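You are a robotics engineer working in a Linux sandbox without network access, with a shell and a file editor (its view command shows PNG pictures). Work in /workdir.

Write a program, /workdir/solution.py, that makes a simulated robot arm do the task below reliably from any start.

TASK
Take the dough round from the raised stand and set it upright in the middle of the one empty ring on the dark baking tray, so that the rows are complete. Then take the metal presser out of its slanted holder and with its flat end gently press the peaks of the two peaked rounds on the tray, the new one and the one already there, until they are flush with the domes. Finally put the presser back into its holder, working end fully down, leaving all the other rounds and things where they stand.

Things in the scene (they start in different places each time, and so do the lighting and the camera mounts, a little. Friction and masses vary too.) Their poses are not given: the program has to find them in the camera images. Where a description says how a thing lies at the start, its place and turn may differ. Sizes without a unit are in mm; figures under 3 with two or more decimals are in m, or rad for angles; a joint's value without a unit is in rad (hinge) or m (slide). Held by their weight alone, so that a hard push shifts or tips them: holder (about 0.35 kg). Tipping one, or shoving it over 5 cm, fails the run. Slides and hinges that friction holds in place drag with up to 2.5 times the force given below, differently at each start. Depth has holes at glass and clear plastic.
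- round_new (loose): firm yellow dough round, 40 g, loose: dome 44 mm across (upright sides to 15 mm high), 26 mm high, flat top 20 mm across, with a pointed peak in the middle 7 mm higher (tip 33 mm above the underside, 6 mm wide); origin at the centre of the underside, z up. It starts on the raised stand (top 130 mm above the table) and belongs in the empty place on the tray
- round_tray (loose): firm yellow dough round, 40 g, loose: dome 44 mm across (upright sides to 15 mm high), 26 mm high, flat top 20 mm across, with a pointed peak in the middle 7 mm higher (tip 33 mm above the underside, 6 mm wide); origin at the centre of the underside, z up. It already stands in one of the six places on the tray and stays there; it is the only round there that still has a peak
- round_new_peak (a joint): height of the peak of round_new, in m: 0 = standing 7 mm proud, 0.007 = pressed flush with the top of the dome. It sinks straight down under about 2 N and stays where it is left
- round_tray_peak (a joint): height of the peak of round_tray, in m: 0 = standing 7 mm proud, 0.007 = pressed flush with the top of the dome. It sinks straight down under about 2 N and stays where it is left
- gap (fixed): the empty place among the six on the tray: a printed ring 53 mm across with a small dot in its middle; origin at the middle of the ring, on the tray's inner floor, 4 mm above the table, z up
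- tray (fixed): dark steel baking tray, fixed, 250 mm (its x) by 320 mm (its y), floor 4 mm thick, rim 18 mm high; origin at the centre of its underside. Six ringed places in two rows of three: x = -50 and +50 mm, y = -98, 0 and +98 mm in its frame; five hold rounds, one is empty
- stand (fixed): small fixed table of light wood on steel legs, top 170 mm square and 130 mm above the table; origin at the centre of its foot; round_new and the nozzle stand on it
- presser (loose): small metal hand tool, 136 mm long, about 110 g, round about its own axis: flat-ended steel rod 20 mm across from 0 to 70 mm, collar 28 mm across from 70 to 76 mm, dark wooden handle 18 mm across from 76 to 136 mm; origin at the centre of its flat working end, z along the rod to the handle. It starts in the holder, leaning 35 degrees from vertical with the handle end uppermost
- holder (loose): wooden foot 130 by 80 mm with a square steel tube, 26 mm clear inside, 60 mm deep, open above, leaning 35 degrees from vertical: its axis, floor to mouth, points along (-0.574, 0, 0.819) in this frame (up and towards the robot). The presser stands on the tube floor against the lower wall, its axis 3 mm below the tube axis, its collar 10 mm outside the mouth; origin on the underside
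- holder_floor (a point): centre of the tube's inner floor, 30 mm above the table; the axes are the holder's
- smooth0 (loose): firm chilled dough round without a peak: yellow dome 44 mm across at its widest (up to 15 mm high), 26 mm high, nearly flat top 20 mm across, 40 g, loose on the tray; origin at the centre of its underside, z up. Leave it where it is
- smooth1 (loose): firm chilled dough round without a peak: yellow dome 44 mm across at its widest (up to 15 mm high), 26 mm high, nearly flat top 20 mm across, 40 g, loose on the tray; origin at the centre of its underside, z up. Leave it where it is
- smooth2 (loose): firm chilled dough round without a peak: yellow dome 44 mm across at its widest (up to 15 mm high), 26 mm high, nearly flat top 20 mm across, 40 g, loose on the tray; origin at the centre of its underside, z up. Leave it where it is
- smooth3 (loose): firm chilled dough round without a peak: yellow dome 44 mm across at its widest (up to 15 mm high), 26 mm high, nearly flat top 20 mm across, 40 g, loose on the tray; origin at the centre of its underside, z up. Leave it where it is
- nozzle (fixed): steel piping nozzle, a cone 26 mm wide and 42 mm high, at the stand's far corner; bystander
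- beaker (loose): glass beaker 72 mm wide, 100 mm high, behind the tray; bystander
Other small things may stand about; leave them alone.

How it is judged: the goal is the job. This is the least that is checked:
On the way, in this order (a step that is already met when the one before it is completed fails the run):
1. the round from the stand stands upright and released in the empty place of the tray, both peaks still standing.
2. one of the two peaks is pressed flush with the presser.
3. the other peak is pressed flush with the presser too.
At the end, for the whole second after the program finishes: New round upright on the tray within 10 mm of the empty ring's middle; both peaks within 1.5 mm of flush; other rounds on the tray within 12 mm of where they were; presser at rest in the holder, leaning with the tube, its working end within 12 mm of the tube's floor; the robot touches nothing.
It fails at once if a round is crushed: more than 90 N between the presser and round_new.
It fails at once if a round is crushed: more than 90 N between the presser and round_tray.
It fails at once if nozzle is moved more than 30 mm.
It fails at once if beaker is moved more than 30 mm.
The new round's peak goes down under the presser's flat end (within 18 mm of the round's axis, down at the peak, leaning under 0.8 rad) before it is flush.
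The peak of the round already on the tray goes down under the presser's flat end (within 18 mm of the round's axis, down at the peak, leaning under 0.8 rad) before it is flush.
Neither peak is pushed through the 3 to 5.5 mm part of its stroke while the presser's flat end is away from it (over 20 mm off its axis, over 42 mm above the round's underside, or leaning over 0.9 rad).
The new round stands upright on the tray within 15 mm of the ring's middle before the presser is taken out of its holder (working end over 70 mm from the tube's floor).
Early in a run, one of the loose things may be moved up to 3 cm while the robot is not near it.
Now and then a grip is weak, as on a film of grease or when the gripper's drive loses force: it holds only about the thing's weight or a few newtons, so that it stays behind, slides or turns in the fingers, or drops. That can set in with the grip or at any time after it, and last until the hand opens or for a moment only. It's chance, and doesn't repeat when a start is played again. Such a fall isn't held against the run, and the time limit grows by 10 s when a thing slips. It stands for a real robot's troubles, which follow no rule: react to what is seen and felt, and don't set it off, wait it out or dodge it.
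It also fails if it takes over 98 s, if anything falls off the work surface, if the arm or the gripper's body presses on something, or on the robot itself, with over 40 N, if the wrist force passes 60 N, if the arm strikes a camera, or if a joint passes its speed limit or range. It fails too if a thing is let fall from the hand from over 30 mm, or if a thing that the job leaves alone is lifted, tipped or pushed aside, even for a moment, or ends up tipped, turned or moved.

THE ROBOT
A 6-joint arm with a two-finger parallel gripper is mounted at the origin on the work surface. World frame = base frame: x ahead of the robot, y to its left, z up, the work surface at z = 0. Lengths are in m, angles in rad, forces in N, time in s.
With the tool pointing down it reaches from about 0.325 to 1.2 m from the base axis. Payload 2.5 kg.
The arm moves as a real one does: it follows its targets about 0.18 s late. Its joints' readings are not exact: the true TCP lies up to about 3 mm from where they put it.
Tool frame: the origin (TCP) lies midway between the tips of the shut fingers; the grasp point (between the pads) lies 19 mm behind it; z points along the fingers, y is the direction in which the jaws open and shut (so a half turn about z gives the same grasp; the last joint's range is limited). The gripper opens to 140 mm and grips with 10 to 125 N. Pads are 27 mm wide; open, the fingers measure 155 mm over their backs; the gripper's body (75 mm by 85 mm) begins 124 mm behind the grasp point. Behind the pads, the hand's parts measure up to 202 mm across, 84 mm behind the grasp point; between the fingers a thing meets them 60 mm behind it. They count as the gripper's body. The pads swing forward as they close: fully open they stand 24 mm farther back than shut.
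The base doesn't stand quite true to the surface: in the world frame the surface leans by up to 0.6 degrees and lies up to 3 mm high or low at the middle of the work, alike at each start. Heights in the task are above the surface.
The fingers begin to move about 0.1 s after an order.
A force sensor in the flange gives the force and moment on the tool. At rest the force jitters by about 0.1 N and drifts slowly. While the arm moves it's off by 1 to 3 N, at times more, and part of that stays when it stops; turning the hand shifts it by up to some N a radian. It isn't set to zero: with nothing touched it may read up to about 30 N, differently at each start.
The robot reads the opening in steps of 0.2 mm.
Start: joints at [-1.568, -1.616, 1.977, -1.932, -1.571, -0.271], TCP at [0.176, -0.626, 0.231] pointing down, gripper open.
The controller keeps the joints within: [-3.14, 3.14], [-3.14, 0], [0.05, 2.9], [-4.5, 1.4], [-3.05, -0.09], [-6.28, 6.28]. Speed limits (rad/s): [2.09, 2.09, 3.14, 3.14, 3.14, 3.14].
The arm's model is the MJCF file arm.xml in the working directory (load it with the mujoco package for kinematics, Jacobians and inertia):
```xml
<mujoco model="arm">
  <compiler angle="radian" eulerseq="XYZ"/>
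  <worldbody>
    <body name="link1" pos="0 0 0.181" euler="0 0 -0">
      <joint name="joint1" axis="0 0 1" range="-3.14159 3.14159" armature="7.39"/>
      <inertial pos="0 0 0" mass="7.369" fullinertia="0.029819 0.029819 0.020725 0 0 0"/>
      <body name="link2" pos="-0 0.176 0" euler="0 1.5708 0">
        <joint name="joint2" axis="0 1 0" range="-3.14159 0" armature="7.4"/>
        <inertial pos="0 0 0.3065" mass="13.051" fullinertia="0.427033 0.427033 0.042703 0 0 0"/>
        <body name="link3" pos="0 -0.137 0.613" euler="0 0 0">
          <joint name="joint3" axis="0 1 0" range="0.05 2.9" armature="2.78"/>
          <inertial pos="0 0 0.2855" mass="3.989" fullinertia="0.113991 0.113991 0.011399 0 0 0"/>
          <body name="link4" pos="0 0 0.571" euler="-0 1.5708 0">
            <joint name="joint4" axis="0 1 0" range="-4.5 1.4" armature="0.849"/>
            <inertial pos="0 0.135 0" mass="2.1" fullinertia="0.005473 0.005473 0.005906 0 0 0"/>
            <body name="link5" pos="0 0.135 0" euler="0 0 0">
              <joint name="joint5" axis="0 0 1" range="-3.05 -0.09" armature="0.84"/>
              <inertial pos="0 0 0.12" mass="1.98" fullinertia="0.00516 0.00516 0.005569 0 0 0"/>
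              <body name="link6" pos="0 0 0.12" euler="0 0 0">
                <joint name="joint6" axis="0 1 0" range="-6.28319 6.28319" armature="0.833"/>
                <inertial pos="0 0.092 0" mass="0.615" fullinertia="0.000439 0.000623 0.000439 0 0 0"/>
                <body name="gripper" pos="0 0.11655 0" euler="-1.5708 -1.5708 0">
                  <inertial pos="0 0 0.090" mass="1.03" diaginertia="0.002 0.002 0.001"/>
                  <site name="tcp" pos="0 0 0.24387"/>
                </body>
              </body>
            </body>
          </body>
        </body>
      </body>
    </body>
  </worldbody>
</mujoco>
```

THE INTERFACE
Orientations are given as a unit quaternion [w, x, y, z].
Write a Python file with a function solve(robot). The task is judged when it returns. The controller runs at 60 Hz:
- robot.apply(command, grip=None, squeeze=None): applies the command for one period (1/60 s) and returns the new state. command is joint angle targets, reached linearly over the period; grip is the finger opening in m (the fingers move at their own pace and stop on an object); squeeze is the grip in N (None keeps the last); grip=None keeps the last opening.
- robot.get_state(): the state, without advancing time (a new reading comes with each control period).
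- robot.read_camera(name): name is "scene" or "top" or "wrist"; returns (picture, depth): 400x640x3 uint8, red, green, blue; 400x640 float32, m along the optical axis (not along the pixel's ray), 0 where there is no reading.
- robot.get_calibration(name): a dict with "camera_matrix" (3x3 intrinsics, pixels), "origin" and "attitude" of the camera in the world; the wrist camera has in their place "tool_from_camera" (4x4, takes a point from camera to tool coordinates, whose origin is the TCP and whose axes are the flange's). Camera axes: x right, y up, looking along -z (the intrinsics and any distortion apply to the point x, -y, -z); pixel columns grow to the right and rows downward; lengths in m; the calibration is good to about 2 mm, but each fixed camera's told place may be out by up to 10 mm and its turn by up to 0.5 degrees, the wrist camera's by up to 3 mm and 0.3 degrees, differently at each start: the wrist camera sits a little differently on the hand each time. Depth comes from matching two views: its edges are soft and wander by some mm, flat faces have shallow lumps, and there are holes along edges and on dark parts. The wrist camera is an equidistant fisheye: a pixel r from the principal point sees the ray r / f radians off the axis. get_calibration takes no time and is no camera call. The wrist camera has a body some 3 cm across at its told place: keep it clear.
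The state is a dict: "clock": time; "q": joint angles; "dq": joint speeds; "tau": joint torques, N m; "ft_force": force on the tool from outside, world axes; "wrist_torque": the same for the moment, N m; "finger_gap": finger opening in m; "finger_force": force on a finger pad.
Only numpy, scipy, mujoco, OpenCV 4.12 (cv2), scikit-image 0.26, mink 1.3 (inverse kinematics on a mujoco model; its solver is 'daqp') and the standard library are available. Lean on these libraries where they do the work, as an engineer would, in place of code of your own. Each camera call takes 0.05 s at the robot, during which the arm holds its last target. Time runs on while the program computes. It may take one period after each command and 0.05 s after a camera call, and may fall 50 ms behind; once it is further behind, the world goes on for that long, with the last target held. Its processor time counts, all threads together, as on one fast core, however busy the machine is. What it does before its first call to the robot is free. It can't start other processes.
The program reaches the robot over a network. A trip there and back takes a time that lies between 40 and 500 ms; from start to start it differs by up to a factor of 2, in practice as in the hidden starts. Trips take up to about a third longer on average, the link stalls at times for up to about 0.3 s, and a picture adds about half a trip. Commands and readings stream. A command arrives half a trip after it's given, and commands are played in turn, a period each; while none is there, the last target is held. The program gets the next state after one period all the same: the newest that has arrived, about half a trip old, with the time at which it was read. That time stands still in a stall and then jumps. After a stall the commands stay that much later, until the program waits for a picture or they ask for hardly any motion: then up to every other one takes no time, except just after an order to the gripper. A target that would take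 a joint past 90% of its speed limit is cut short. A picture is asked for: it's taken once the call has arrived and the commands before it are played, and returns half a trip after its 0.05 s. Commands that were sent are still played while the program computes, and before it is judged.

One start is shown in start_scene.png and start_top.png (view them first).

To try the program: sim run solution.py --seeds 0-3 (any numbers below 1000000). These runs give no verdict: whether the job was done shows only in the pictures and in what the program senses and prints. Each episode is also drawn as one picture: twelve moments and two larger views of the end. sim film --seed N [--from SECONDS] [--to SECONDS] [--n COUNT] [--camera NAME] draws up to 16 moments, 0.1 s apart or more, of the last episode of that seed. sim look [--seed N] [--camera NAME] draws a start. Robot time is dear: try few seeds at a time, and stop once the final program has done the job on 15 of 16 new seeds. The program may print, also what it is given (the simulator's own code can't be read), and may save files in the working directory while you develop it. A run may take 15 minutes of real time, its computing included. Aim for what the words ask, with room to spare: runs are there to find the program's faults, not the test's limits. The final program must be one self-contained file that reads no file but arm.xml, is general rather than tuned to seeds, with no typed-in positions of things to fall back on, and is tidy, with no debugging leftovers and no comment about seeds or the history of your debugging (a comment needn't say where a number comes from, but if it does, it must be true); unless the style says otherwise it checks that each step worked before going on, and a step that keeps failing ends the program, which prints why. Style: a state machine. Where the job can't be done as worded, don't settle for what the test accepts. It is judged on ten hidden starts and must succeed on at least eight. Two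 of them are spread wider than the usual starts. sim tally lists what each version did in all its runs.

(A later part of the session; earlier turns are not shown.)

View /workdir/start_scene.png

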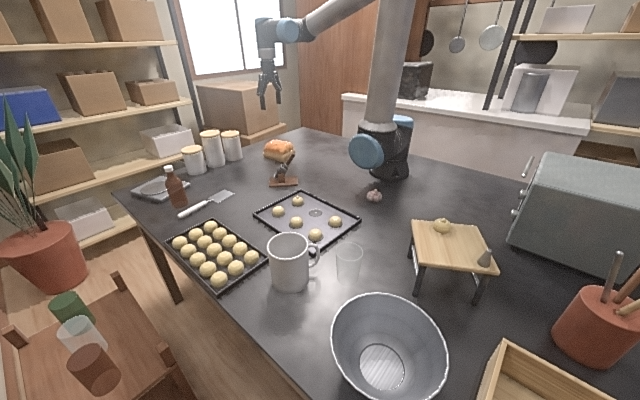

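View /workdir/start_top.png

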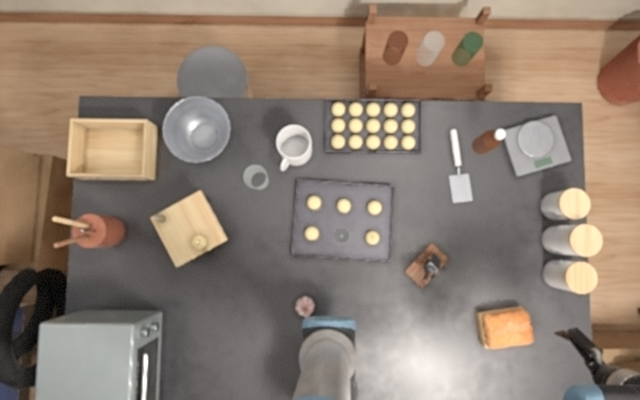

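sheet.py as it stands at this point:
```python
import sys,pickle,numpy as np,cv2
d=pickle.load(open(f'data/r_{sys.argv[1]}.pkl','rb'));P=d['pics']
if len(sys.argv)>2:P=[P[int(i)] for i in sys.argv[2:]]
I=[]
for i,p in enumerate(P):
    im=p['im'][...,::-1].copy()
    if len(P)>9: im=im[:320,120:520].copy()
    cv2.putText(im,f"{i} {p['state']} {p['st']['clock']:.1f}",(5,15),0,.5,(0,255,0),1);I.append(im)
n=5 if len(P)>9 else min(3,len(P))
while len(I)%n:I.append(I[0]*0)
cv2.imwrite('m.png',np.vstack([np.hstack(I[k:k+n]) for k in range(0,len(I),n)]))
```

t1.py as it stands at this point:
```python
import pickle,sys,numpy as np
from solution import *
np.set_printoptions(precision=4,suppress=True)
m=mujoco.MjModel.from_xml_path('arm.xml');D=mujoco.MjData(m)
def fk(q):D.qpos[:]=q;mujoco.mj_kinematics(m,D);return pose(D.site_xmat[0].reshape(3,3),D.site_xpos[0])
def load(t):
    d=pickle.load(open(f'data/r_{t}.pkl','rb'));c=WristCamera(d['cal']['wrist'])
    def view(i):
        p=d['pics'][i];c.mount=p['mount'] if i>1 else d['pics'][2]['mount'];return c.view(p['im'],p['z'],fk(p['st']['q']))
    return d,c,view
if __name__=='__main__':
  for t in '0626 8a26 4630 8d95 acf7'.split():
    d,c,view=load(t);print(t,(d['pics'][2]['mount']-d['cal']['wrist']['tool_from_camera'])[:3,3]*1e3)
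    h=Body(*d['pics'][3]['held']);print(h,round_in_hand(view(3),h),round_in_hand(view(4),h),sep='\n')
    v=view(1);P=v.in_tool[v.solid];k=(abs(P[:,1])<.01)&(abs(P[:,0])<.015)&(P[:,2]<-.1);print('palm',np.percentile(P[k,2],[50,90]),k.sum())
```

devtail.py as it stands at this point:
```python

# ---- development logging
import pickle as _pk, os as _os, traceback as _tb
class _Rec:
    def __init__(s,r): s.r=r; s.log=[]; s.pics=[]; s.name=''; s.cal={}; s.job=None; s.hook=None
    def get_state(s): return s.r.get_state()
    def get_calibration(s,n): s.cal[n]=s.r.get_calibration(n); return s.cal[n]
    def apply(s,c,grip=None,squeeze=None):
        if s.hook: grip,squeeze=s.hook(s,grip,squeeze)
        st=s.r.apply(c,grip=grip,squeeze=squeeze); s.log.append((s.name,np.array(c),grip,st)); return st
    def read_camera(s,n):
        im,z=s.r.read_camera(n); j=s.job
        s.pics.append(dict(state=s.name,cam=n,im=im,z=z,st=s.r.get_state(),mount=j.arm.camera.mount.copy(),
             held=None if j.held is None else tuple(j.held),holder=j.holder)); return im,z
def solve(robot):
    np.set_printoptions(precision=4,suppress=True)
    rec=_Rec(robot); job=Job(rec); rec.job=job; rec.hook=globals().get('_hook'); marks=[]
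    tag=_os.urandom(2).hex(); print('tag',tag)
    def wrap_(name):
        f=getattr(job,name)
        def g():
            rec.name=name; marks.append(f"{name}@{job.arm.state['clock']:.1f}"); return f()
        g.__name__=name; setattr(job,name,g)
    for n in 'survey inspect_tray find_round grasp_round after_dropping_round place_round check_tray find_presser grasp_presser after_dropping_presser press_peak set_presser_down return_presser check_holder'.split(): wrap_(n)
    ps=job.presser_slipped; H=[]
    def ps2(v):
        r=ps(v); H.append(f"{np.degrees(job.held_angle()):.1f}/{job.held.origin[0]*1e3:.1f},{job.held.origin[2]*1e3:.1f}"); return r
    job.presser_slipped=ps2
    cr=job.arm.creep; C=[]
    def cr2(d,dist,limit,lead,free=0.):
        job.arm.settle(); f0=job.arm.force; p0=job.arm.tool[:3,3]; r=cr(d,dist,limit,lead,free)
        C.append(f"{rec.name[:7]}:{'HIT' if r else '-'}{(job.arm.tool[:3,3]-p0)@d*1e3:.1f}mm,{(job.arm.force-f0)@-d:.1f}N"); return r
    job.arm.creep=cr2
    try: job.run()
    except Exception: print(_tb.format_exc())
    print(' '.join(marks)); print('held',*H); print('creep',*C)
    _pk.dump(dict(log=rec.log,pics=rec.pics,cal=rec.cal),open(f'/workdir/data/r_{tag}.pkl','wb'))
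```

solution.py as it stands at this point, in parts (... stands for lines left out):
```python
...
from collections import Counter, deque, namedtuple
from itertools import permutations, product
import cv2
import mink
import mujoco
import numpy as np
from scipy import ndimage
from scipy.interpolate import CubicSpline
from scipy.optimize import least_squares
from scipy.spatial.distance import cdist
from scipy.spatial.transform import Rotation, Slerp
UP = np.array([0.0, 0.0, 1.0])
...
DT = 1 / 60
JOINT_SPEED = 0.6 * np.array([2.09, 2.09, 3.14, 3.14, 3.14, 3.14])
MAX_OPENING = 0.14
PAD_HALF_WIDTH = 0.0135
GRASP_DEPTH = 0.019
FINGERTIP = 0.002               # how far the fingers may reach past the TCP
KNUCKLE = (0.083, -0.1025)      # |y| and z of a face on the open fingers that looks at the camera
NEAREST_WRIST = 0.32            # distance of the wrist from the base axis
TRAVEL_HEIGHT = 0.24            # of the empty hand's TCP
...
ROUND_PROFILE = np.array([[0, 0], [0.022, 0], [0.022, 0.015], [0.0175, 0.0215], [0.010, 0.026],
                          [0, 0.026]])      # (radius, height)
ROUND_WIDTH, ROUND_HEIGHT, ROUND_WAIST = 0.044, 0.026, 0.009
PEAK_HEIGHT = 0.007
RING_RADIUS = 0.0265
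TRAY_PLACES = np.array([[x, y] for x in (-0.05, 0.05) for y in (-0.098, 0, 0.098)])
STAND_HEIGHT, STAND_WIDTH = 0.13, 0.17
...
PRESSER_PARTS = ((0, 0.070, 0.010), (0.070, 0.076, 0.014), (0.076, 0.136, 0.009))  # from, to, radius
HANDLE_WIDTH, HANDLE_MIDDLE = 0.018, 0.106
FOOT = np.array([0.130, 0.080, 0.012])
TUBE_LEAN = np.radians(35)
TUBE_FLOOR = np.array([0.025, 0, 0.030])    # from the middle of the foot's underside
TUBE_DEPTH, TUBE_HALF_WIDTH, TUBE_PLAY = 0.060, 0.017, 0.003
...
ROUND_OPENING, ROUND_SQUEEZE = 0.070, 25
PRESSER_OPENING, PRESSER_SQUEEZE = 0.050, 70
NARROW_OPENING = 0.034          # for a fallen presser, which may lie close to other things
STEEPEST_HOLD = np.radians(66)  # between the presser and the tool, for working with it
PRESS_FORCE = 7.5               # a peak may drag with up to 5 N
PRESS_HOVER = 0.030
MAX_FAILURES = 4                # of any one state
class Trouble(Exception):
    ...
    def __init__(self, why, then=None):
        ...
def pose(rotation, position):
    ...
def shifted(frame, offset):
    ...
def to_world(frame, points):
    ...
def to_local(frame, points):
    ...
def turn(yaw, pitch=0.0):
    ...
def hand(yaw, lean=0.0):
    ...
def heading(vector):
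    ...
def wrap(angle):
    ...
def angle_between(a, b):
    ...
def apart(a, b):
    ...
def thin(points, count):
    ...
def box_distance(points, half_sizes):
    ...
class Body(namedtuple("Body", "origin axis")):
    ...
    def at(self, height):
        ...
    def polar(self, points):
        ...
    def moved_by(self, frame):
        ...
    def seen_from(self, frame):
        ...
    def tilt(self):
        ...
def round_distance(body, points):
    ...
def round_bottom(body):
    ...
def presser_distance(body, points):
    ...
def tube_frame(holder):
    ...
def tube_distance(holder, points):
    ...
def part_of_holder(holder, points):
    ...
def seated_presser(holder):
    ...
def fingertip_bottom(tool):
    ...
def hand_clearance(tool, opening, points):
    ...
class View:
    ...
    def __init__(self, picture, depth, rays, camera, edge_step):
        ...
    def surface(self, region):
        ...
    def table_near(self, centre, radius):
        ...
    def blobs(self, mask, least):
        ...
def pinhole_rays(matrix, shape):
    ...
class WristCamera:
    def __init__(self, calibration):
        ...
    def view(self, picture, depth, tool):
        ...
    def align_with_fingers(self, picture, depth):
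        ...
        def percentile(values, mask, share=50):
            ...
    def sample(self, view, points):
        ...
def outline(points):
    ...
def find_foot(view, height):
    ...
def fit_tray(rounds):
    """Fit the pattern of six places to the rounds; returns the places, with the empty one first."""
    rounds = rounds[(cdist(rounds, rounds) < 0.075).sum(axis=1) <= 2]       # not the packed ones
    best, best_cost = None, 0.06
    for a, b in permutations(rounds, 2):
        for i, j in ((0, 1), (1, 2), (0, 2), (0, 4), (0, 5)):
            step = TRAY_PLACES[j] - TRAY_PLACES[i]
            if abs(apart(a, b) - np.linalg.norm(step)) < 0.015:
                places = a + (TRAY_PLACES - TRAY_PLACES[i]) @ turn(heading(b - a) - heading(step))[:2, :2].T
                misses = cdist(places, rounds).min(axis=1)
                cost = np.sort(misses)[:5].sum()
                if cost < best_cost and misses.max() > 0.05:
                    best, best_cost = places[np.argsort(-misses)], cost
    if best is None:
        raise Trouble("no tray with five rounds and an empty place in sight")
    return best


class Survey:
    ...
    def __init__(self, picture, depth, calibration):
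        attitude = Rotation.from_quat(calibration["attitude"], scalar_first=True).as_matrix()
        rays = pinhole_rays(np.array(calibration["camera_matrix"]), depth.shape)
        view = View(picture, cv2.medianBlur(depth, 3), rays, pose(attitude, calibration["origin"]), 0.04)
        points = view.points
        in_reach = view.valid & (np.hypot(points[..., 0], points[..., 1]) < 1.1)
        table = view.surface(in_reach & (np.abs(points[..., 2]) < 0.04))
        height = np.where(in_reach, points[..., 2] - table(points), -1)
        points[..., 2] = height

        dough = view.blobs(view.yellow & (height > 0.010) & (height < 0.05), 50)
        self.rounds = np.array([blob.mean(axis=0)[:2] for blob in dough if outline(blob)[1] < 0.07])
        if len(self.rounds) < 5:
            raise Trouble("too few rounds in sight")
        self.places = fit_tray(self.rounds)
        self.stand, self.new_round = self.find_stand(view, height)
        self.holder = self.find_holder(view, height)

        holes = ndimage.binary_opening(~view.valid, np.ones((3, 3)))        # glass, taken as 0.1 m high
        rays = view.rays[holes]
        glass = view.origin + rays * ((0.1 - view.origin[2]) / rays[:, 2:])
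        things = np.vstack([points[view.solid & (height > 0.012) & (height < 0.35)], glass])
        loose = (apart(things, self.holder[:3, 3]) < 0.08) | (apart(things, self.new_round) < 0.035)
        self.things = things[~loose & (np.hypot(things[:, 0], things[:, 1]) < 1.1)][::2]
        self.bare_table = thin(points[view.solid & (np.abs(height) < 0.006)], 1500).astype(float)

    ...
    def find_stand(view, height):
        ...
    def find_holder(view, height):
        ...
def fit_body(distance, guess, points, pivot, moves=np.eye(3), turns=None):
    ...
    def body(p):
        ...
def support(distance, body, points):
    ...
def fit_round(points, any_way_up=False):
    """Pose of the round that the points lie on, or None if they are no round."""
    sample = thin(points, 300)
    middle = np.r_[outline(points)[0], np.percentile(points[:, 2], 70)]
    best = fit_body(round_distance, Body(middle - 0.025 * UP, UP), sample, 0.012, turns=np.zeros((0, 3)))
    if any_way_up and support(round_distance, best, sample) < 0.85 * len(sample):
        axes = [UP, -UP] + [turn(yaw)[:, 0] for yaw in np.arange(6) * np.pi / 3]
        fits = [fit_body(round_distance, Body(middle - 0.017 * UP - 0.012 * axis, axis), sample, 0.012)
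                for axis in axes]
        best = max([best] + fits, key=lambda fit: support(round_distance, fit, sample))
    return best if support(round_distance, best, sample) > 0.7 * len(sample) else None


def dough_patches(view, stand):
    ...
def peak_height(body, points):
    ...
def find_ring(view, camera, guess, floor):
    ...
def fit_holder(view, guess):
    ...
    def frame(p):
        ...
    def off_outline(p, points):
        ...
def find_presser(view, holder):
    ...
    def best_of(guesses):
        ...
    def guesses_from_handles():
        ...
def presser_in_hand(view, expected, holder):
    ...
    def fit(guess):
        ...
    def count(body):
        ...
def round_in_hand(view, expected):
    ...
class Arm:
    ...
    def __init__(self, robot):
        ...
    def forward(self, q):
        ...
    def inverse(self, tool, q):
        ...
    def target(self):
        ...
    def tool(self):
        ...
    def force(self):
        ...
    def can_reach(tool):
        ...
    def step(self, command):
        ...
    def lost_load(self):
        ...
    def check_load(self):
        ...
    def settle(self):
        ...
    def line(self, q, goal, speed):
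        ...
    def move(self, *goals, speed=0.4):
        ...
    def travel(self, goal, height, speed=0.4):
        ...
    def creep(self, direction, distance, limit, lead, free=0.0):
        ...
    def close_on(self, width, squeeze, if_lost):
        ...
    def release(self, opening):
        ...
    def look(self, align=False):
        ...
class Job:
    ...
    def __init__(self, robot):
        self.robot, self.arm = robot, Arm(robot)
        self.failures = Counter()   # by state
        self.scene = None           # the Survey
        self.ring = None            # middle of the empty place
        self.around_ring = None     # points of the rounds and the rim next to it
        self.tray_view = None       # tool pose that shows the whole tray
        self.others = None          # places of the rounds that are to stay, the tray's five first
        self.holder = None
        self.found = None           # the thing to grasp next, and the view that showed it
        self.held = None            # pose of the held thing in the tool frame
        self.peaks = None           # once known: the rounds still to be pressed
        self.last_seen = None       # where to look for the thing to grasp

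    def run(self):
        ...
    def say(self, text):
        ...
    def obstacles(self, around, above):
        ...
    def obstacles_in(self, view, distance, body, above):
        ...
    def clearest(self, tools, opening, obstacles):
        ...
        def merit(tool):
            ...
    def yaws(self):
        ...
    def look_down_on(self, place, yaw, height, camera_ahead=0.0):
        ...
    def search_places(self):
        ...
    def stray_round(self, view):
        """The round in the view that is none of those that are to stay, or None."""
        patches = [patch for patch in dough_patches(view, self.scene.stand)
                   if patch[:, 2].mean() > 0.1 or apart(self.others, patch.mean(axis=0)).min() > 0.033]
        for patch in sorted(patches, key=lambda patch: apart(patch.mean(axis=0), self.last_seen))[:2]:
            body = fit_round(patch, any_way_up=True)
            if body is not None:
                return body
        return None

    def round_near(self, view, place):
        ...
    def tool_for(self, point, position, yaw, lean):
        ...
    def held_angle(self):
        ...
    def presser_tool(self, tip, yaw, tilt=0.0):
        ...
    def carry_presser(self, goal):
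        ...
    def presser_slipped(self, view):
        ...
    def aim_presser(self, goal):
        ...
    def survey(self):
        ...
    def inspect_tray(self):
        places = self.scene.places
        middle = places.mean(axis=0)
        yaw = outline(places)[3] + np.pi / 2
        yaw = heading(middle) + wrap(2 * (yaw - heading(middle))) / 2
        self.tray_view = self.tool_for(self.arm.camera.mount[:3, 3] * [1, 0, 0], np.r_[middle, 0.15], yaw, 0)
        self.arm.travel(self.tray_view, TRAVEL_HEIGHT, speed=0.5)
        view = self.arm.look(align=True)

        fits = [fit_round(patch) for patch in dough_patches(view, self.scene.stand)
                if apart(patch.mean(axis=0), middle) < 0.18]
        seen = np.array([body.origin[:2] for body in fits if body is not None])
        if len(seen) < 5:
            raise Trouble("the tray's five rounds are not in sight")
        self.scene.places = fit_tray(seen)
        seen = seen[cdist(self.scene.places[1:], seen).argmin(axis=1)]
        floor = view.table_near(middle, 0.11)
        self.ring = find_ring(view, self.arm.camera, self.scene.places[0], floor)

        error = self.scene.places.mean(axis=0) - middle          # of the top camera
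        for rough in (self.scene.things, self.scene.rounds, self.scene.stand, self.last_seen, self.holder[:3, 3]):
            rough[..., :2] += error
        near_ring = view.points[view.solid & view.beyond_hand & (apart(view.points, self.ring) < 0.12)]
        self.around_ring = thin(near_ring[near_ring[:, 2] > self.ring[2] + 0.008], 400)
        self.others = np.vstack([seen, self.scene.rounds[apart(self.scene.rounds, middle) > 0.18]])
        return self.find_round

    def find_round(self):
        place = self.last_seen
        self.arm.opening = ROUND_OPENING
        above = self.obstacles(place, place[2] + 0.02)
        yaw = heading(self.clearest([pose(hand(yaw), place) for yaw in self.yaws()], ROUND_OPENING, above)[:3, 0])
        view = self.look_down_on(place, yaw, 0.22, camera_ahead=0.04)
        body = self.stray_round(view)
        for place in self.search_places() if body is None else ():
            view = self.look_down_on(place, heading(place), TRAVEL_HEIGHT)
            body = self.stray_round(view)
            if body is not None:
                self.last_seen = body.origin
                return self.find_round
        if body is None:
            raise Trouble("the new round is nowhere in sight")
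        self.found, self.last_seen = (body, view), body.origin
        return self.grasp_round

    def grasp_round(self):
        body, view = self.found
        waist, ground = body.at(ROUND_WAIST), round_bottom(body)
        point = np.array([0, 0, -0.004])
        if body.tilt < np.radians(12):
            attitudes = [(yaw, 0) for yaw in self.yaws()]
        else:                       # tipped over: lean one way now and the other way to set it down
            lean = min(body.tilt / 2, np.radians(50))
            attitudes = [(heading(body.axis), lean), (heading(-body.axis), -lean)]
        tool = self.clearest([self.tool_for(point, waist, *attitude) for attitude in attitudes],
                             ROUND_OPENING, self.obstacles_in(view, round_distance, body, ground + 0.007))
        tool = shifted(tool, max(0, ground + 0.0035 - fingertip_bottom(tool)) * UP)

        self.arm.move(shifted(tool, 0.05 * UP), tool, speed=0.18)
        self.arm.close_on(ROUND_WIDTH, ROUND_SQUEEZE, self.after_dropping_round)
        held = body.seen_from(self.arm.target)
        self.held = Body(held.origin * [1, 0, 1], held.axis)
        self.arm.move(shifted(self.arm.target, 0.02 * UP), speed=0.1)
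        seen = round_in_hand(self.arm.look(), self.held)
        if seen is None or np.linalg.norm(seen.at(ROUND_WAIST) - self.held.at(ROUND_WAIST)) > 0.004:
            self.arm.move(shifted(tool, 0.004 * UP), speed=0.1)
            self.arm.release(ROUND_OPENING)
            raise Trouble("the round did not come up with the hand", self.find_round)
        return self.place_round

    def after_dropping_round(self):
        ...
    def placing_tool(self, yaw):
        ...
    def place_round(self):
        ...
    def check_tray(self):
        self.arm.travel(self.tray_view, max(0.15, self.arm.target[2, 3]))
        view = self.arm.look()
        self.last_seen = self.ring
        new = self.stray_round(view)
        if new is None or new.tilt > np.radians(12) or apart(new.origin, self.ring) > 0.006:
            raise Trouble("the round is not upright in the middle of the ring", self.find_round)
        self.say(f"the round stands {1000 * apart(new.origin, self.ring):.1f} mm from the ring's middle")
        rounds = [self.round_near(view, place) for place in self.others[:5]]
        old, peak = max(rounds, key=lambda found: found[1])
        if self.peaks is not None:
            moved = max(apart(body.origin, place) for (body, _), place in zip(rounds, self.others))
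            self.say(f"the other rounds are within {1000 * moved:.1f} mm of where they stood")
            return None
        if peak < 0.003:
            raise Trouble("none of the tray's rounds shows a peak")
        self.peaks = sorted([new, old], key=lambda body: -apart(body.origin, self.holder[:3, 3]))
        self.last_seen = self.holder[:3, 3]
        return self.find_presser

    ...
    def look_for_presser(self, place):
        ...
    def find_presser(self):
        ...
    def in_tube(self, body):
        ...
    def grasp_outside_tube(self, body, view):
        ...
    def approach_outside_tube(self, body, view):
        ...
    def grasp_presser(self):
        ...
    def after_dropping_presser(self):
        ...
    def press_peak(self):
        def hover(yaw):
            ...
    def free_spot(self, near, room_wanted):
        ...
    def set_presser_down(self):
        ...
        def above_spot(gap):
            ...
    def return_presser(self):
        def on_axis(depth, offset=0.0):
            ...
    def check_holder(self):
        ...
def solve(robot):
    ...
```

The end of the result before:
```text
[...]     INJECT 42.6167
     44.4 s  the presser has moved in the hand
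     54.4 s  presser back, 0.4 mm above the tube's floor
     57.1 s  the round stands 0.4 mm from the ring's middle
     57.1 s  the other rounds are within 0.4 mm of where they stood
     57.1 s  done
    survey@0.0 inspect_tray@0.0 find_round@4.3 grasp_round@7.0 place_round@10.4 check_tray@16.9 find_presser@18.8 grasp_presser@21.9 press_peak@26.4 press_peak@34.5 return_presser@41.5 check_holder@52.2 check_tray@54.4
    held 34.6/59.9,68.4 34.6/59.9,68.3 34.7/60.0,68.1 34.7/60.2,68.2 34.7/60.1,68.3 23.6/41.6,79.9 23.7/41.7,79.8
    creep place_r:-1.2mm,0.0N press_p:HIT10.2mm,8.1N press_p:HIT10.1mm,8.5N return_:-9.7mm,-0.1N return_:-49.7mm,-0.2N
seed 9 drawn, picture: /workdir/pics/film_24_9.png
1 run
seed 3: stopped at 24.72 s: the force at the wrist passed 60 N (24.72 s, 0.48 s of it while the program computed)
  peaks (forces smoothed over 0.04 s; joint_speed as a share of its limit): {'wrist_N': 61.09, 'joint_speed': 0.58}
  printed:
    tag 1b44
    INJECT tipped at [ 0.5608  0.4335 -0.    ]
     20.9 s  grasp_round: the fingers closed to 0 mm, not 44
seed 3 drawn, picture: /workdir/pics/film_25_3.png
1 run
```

```bash
cd /workdir; ls data | grep 1b44; sim film --seed 3 --from 12.5 --to 24.7 --n 16 --camera wrist
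```

```text
picture: /workdir/pics/part_1_3.png
```

View /workdir/pics/part_1_3.png

View /workdir/pics/film_25_3.png

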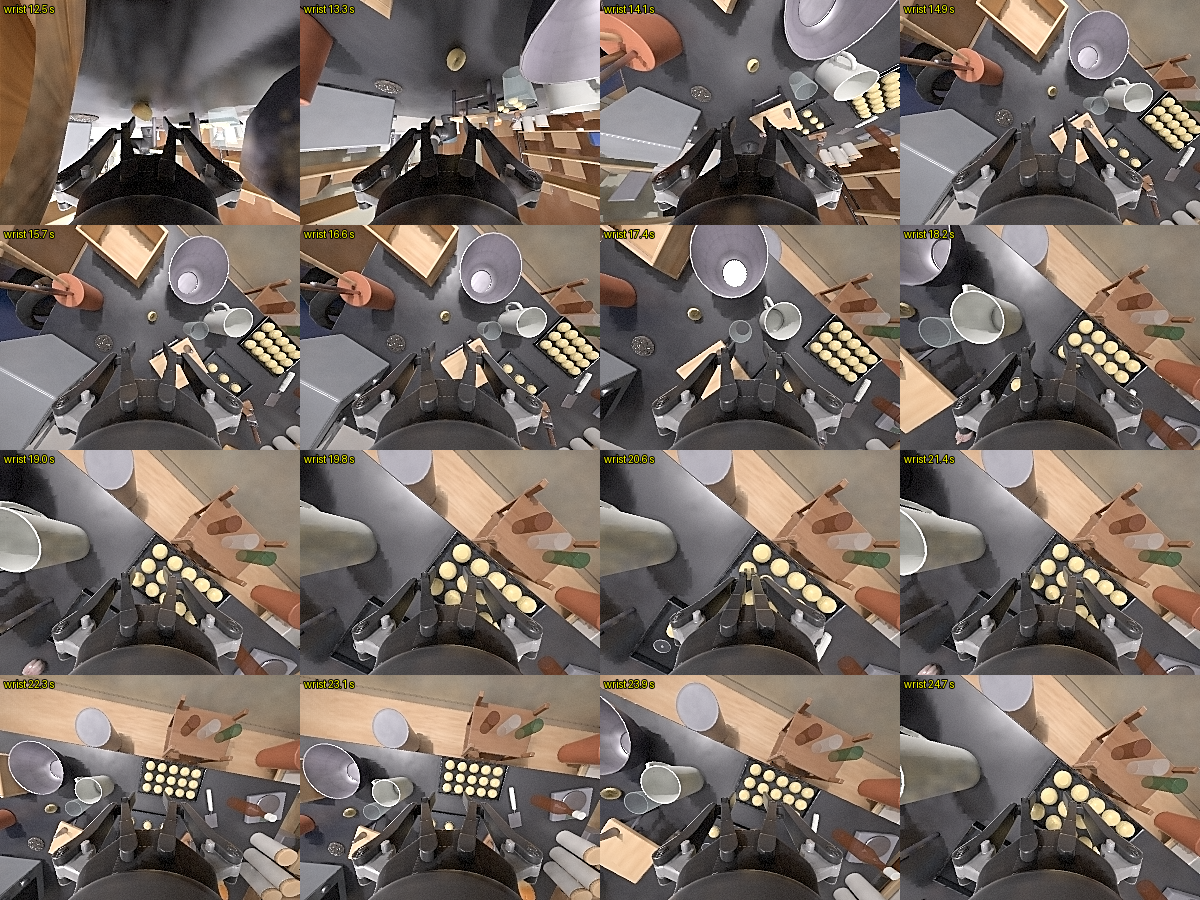

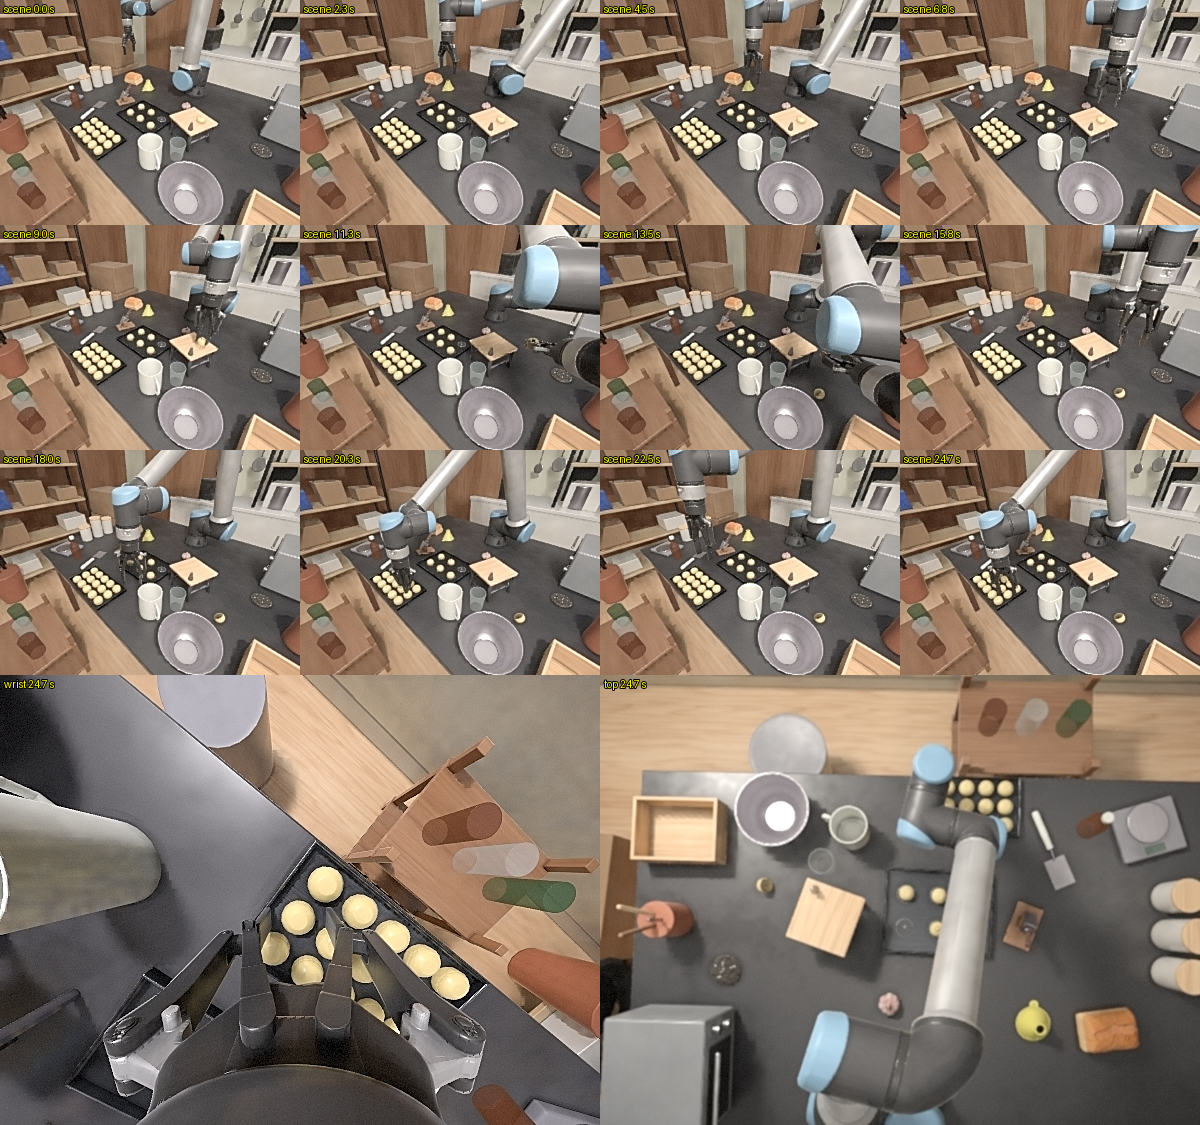

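```bash
cd /workdir; python - <<'E'
s=open('solution.py').read()
def rep(a,b):
    global s
    assert s.count(a)==1,a
    s=s.replace(a,b)
rep('''        dough = view.blobs(view.yellow & (height > 0.010) & (height < 0.05), 50)
        self.rounds = np.array([blob.mean(axis=0)[:2] for blob in dough if outline(blob)[1] < 0.07])
        if len(self.rounds) < 5:
            raise Trouble("too few rounds in sight")
        self.places = fit_tray(self.rounds)
''','''        yellow = view.yellow & (height > 0.010) & (height < 0.05)
        rounds = [blob.mean(axis=0)[:2] for blob in view.blobs(yellow, 50) if outline(blob)[1] < 0.07]
        self.places = fit_tray(np.array(rounds))
        self.lookalikes = points[yellow & (apart(points, self.places.mean(axis=0)) > 0.18)]
''')
rep('''    rounds = rounds[(cdist(rounds''','''    if len(rounds) < 5:
        raise Trouble("the tray's five rounds are not in sight")
    rounds = rounds[(cdist(rounds''')
rep('''        if len(seen) < 5:
            raise Trouble("the tray's five rounds are not in sight")
        self.scene.places = fit_tray(seen)
        seen = seen[cdist''','''        self.scene.places = fit_tray(seen)
        self.others = seen[cdist''')
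rep("self.scene.things, self.scene.rounds, self","self.scene.things, self.scene.lookalikes, self")
rep("        self.others = np.vstack([seen, self.scene.rounds[apart(self.scene.rounds, middle) > 0.18]])\n","")
rep("# places of the rounds that are to stay, the tray's five first","# where the tray's five rounds stand")
rep("for place in self.others[:5]]","for place in self.others]")
rep('''        patches = [patch for patch in dough_patches(view, self.scene.stand)
                   if patch[:, 2].mean() > 0.1 or apart(self.others, patch.mean(axis=0)).min() > 0.033]
''','''        def is_stray(middle):
            known = np.any(apart(self.others, middle) < 0.033) or np.any(apart(self.scene.lookalikes, middle) < 0.02)
            return apart(middle, view.origin) < 0.25 and (middle[2] > 0.1 or not known)

        patches = [patch for patch in dough_patches(view, self.scene.stand) if is_stray(patch.mean(axis=0))]
''')
rep('''        self.found, self.last_seen = (body, view), body.origin
        return self.grasp_round''','''        self.found, self.last_seen = (body, view), body.origin
        return self.grasp_round if apart(body.origin, view.origin) < 0.12 else self.find_round''')
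rep('''        tool = self.clearest([self.tool_for(point, waist, *attitude) for attitude in attitudes],
                             ROUND_OPENING, self.obstacles_in(view, round_distance, body, ground + 0.007))
        tool = shifted(tool, max(0, ground + 0.0035 - fingertip_bottom(tool)) * UP)
''','''        obstacles = self.obstacles_in(view, round_distance, body, ground + 0.007)
        tool = self.clearest([self.tool_for(point, waist, *attitude) for attitude in attitudes],
                             ROUND_OPENING, obstacles)
        tool = shifted(tool, max(0, ground + 0.0035 - fingertip_bottom(tool)) * UP)
        if hand_clearance(tool, ROUND_OPENING, obstacles) < 0:
            raise Trouble("there is no room for the hand around the round", self.find_round)
''')
open('solution.py','w').write(s)
s=open('devtail.py').read()
s=s.replace("except Exception: print","except BaseException: print")
open('devtail.py','w').write(s)
E
sed -i 's/^_ct=/Job.search_places=lambda self:[]\nMAX_FAILURES=2\n_ct=/' hook_E.py; cat solution.py devtail.py hook_E.py > dev_E.py;  sim run dev_E.py --seeds 3 | tee out.txt; python sheet.py $(grep -oP 'tag \K\w+' out.txt) 4 -1
```

View /workdir/m.png

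```text
seed 3: ran (17.67 s, 0.47 s of it while the program computed)
  peaks (forces smoothed over 0.04 s; joint_speed as a share of its limit): {'wrist_N': 4.33, 'joint_speed': 0.58}
  printed:
    tag 6781
    INJECT tipped at [ 0.5608  0.4335 -0.    ]
     15.4 s  find_round: the new round is nowhere in sight
     16.2 s  find_round: the new round is nowhere in sight
     16.2 s  giving up: find_round failed 2 times
    survey@0.0 inspect_tray@0.0 find_round@3.7 grasp_round@6.3 place_round@9.5 find_round@12.8 find_round@15.4
    held
    creep
seed 3 drawn, picture: /workdir/pics/film_26_3.png
1 run
```

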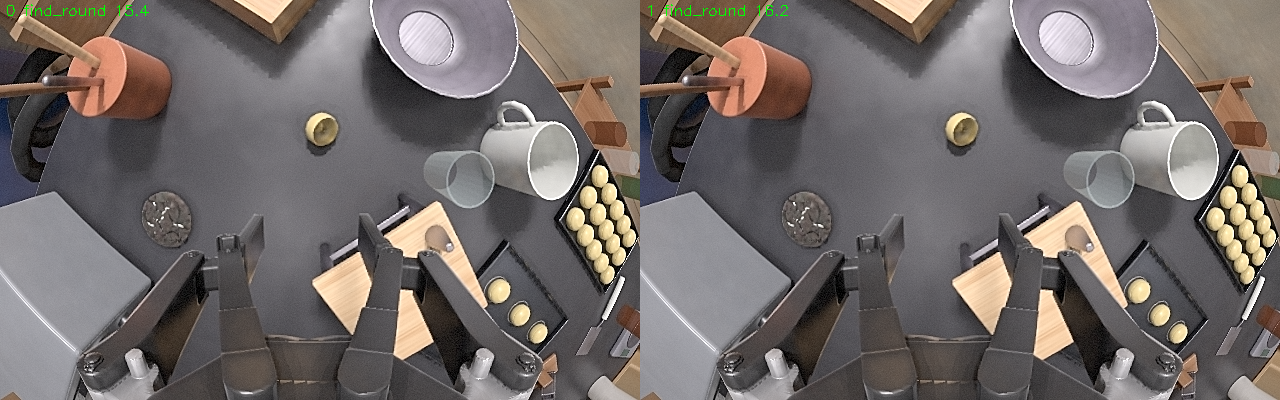

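```bash
cd /workdir; python - <<'E'
s=open('solution.py').read()
def rep(a,b):
    global s
    assert s.count(a)==1,a
    s=s.replace(a,b)
rep('''        fits = [fit_body(round_distance, Body(middle - 0.017 * UP - 0.012 * axis, axis), sample, 0.012)
                for axis in axes]
''','''        centre = np.r_[middle[:2], np.percentile(points[:, 2], 98) - 0.02]
        fits = [fit_body(round_distance, Body(centre - 0.012 * axis, axis), sample, 0.012) for axis in axes]
''')
open('solution.py','w').write(s)
E
cat > t5.py <<'E'
from t1 import *
d,c,view=load('6781');s=Survey(d['pics'][0]['im'],d['pics'][0]['z'],d['cal']['top'])
for i in (4,5):
  v=view(i)
  for p in dough_patches(v,s.stand):
    if p[:,1].mean()<.3:continue
    print(len(p),p.mean(0),np.percentile(p[:,2],[0,10,50,90,100]),outline(p))
    b=fit_round(p,True);print(b)
    mid=np.r_[outline(p)[0],np.percentile(p[:,2],98)-.02]
    for a in [UP,-UP]+[turn(y)[:,0] for y in np.arange(6)*np.pi/3]:
        f=fit_body(round_distance,Body(mid-.012*a,a),p,.012);print(f,round(support(round_distance,f,p)/len(p),2),round(round_bottom(f),4))
E
python t5.py
```

```text
228 [0.6087 0.4445 0.0038] [0.0005 0.001  0.0032 0.0073 0.0109] (array([0.6082, 0.4461]), 0.03434302139282226, 0.026955101013183595, np.float64(2.790870583309007))
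None
Body(origin=array([ 0.6087,  0.4416, -0.0203]), axis=array([ 0.0459, -0.0237,  0.9987])) 0.54 -0.0214
Body(origin=array([0.6134, 0.4535, 0.0023]), axis=array([ 0.0047, -0.158 , -0.9874])) 0.52 -0.025
Body(origin=array([ 0.6051,  0.4373, -0.0153]), axis=array([0.489 , 0.8683, 0.0832])) 0.49 -0.0372
Body(origin=array([ 0.6051,  0.4373, -0.0154]), axis=array([0.4837, 0.8714, 0.0821])) 0.48 -0.0373
Body(origin=array([ 0.6141,  0.4392, -0.0152]), axis=array([-0.813 ,  0.5745,  0.0948])) 0.49 -0.0371
Body(origin=array([ 0.6142,  0.4392, -0.0151]), axis=array([-0.8095,  0.5802,  0.0902])) 0.49 -0.0371
Body(origin=array([ 0.6113,  0.4493, -0.0173]), axis=array([-0.4159, -0.8197,  0.3939])) 0.48 -0.0375
Body(origin=array([ 0.6082,  0.4499, -0.0171]), axis=array([ 0.0408, -0.932 ,  0.3602])) 0.45 -0.0376
230 [0.6078 0.4445 0.0038] [0.0003 0.0008 0.003  0.0079 0.0114] (array([0.6087, 0.4454]), 0.03485140609741211, 0.026938692092895507, np.float64(2.814071376935505))
None
Body(origin=array([ 0.6081,  0.4428, -0.0209]), axis=array([ 0.138 , -0.0955,  0.9858])) 0.5 -0.0245
Body(origin=array([0.6149, 0.4515, 0.0021]), axis=array([ 0.001 , -0.1849, -0.9828])) 0.46 -0.0253
Body(origin=array([ 0.6034,  0.4376, -0.0151]), axis=array([0.6694, 0.7355, 0.1044])) 0.47 -0.0369
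Body(origin=array([ 0.6038,  0.4371, -0.0148]), axis=array([0.6122, 0.7874, 0.0723])) 0.47 -0.0367
Body(origin=array([ 0.6139,  0.4392, -0.0155]), axis=array([-0.7814,  0.6186,  0.082 ])) 0.47 -0.0374
Body(origin=array([ 0.6138,  0.4391, -0.0155]), axis=array([-0.7795,  0.6204,  0.0864])) 0.46 -0.0374
Body(origin=array([ 0.6089,  0.4502, -0.0172]), axis=array([-0.0622, -0.942 ,  0.3299])) 0.44 -0.0379
Body(origin=array([ 0.609 ,  0.4502, -0.0172]), axis=array([-0.0647, -0.9416,  0.3304])) 0.44 -0.0379
```

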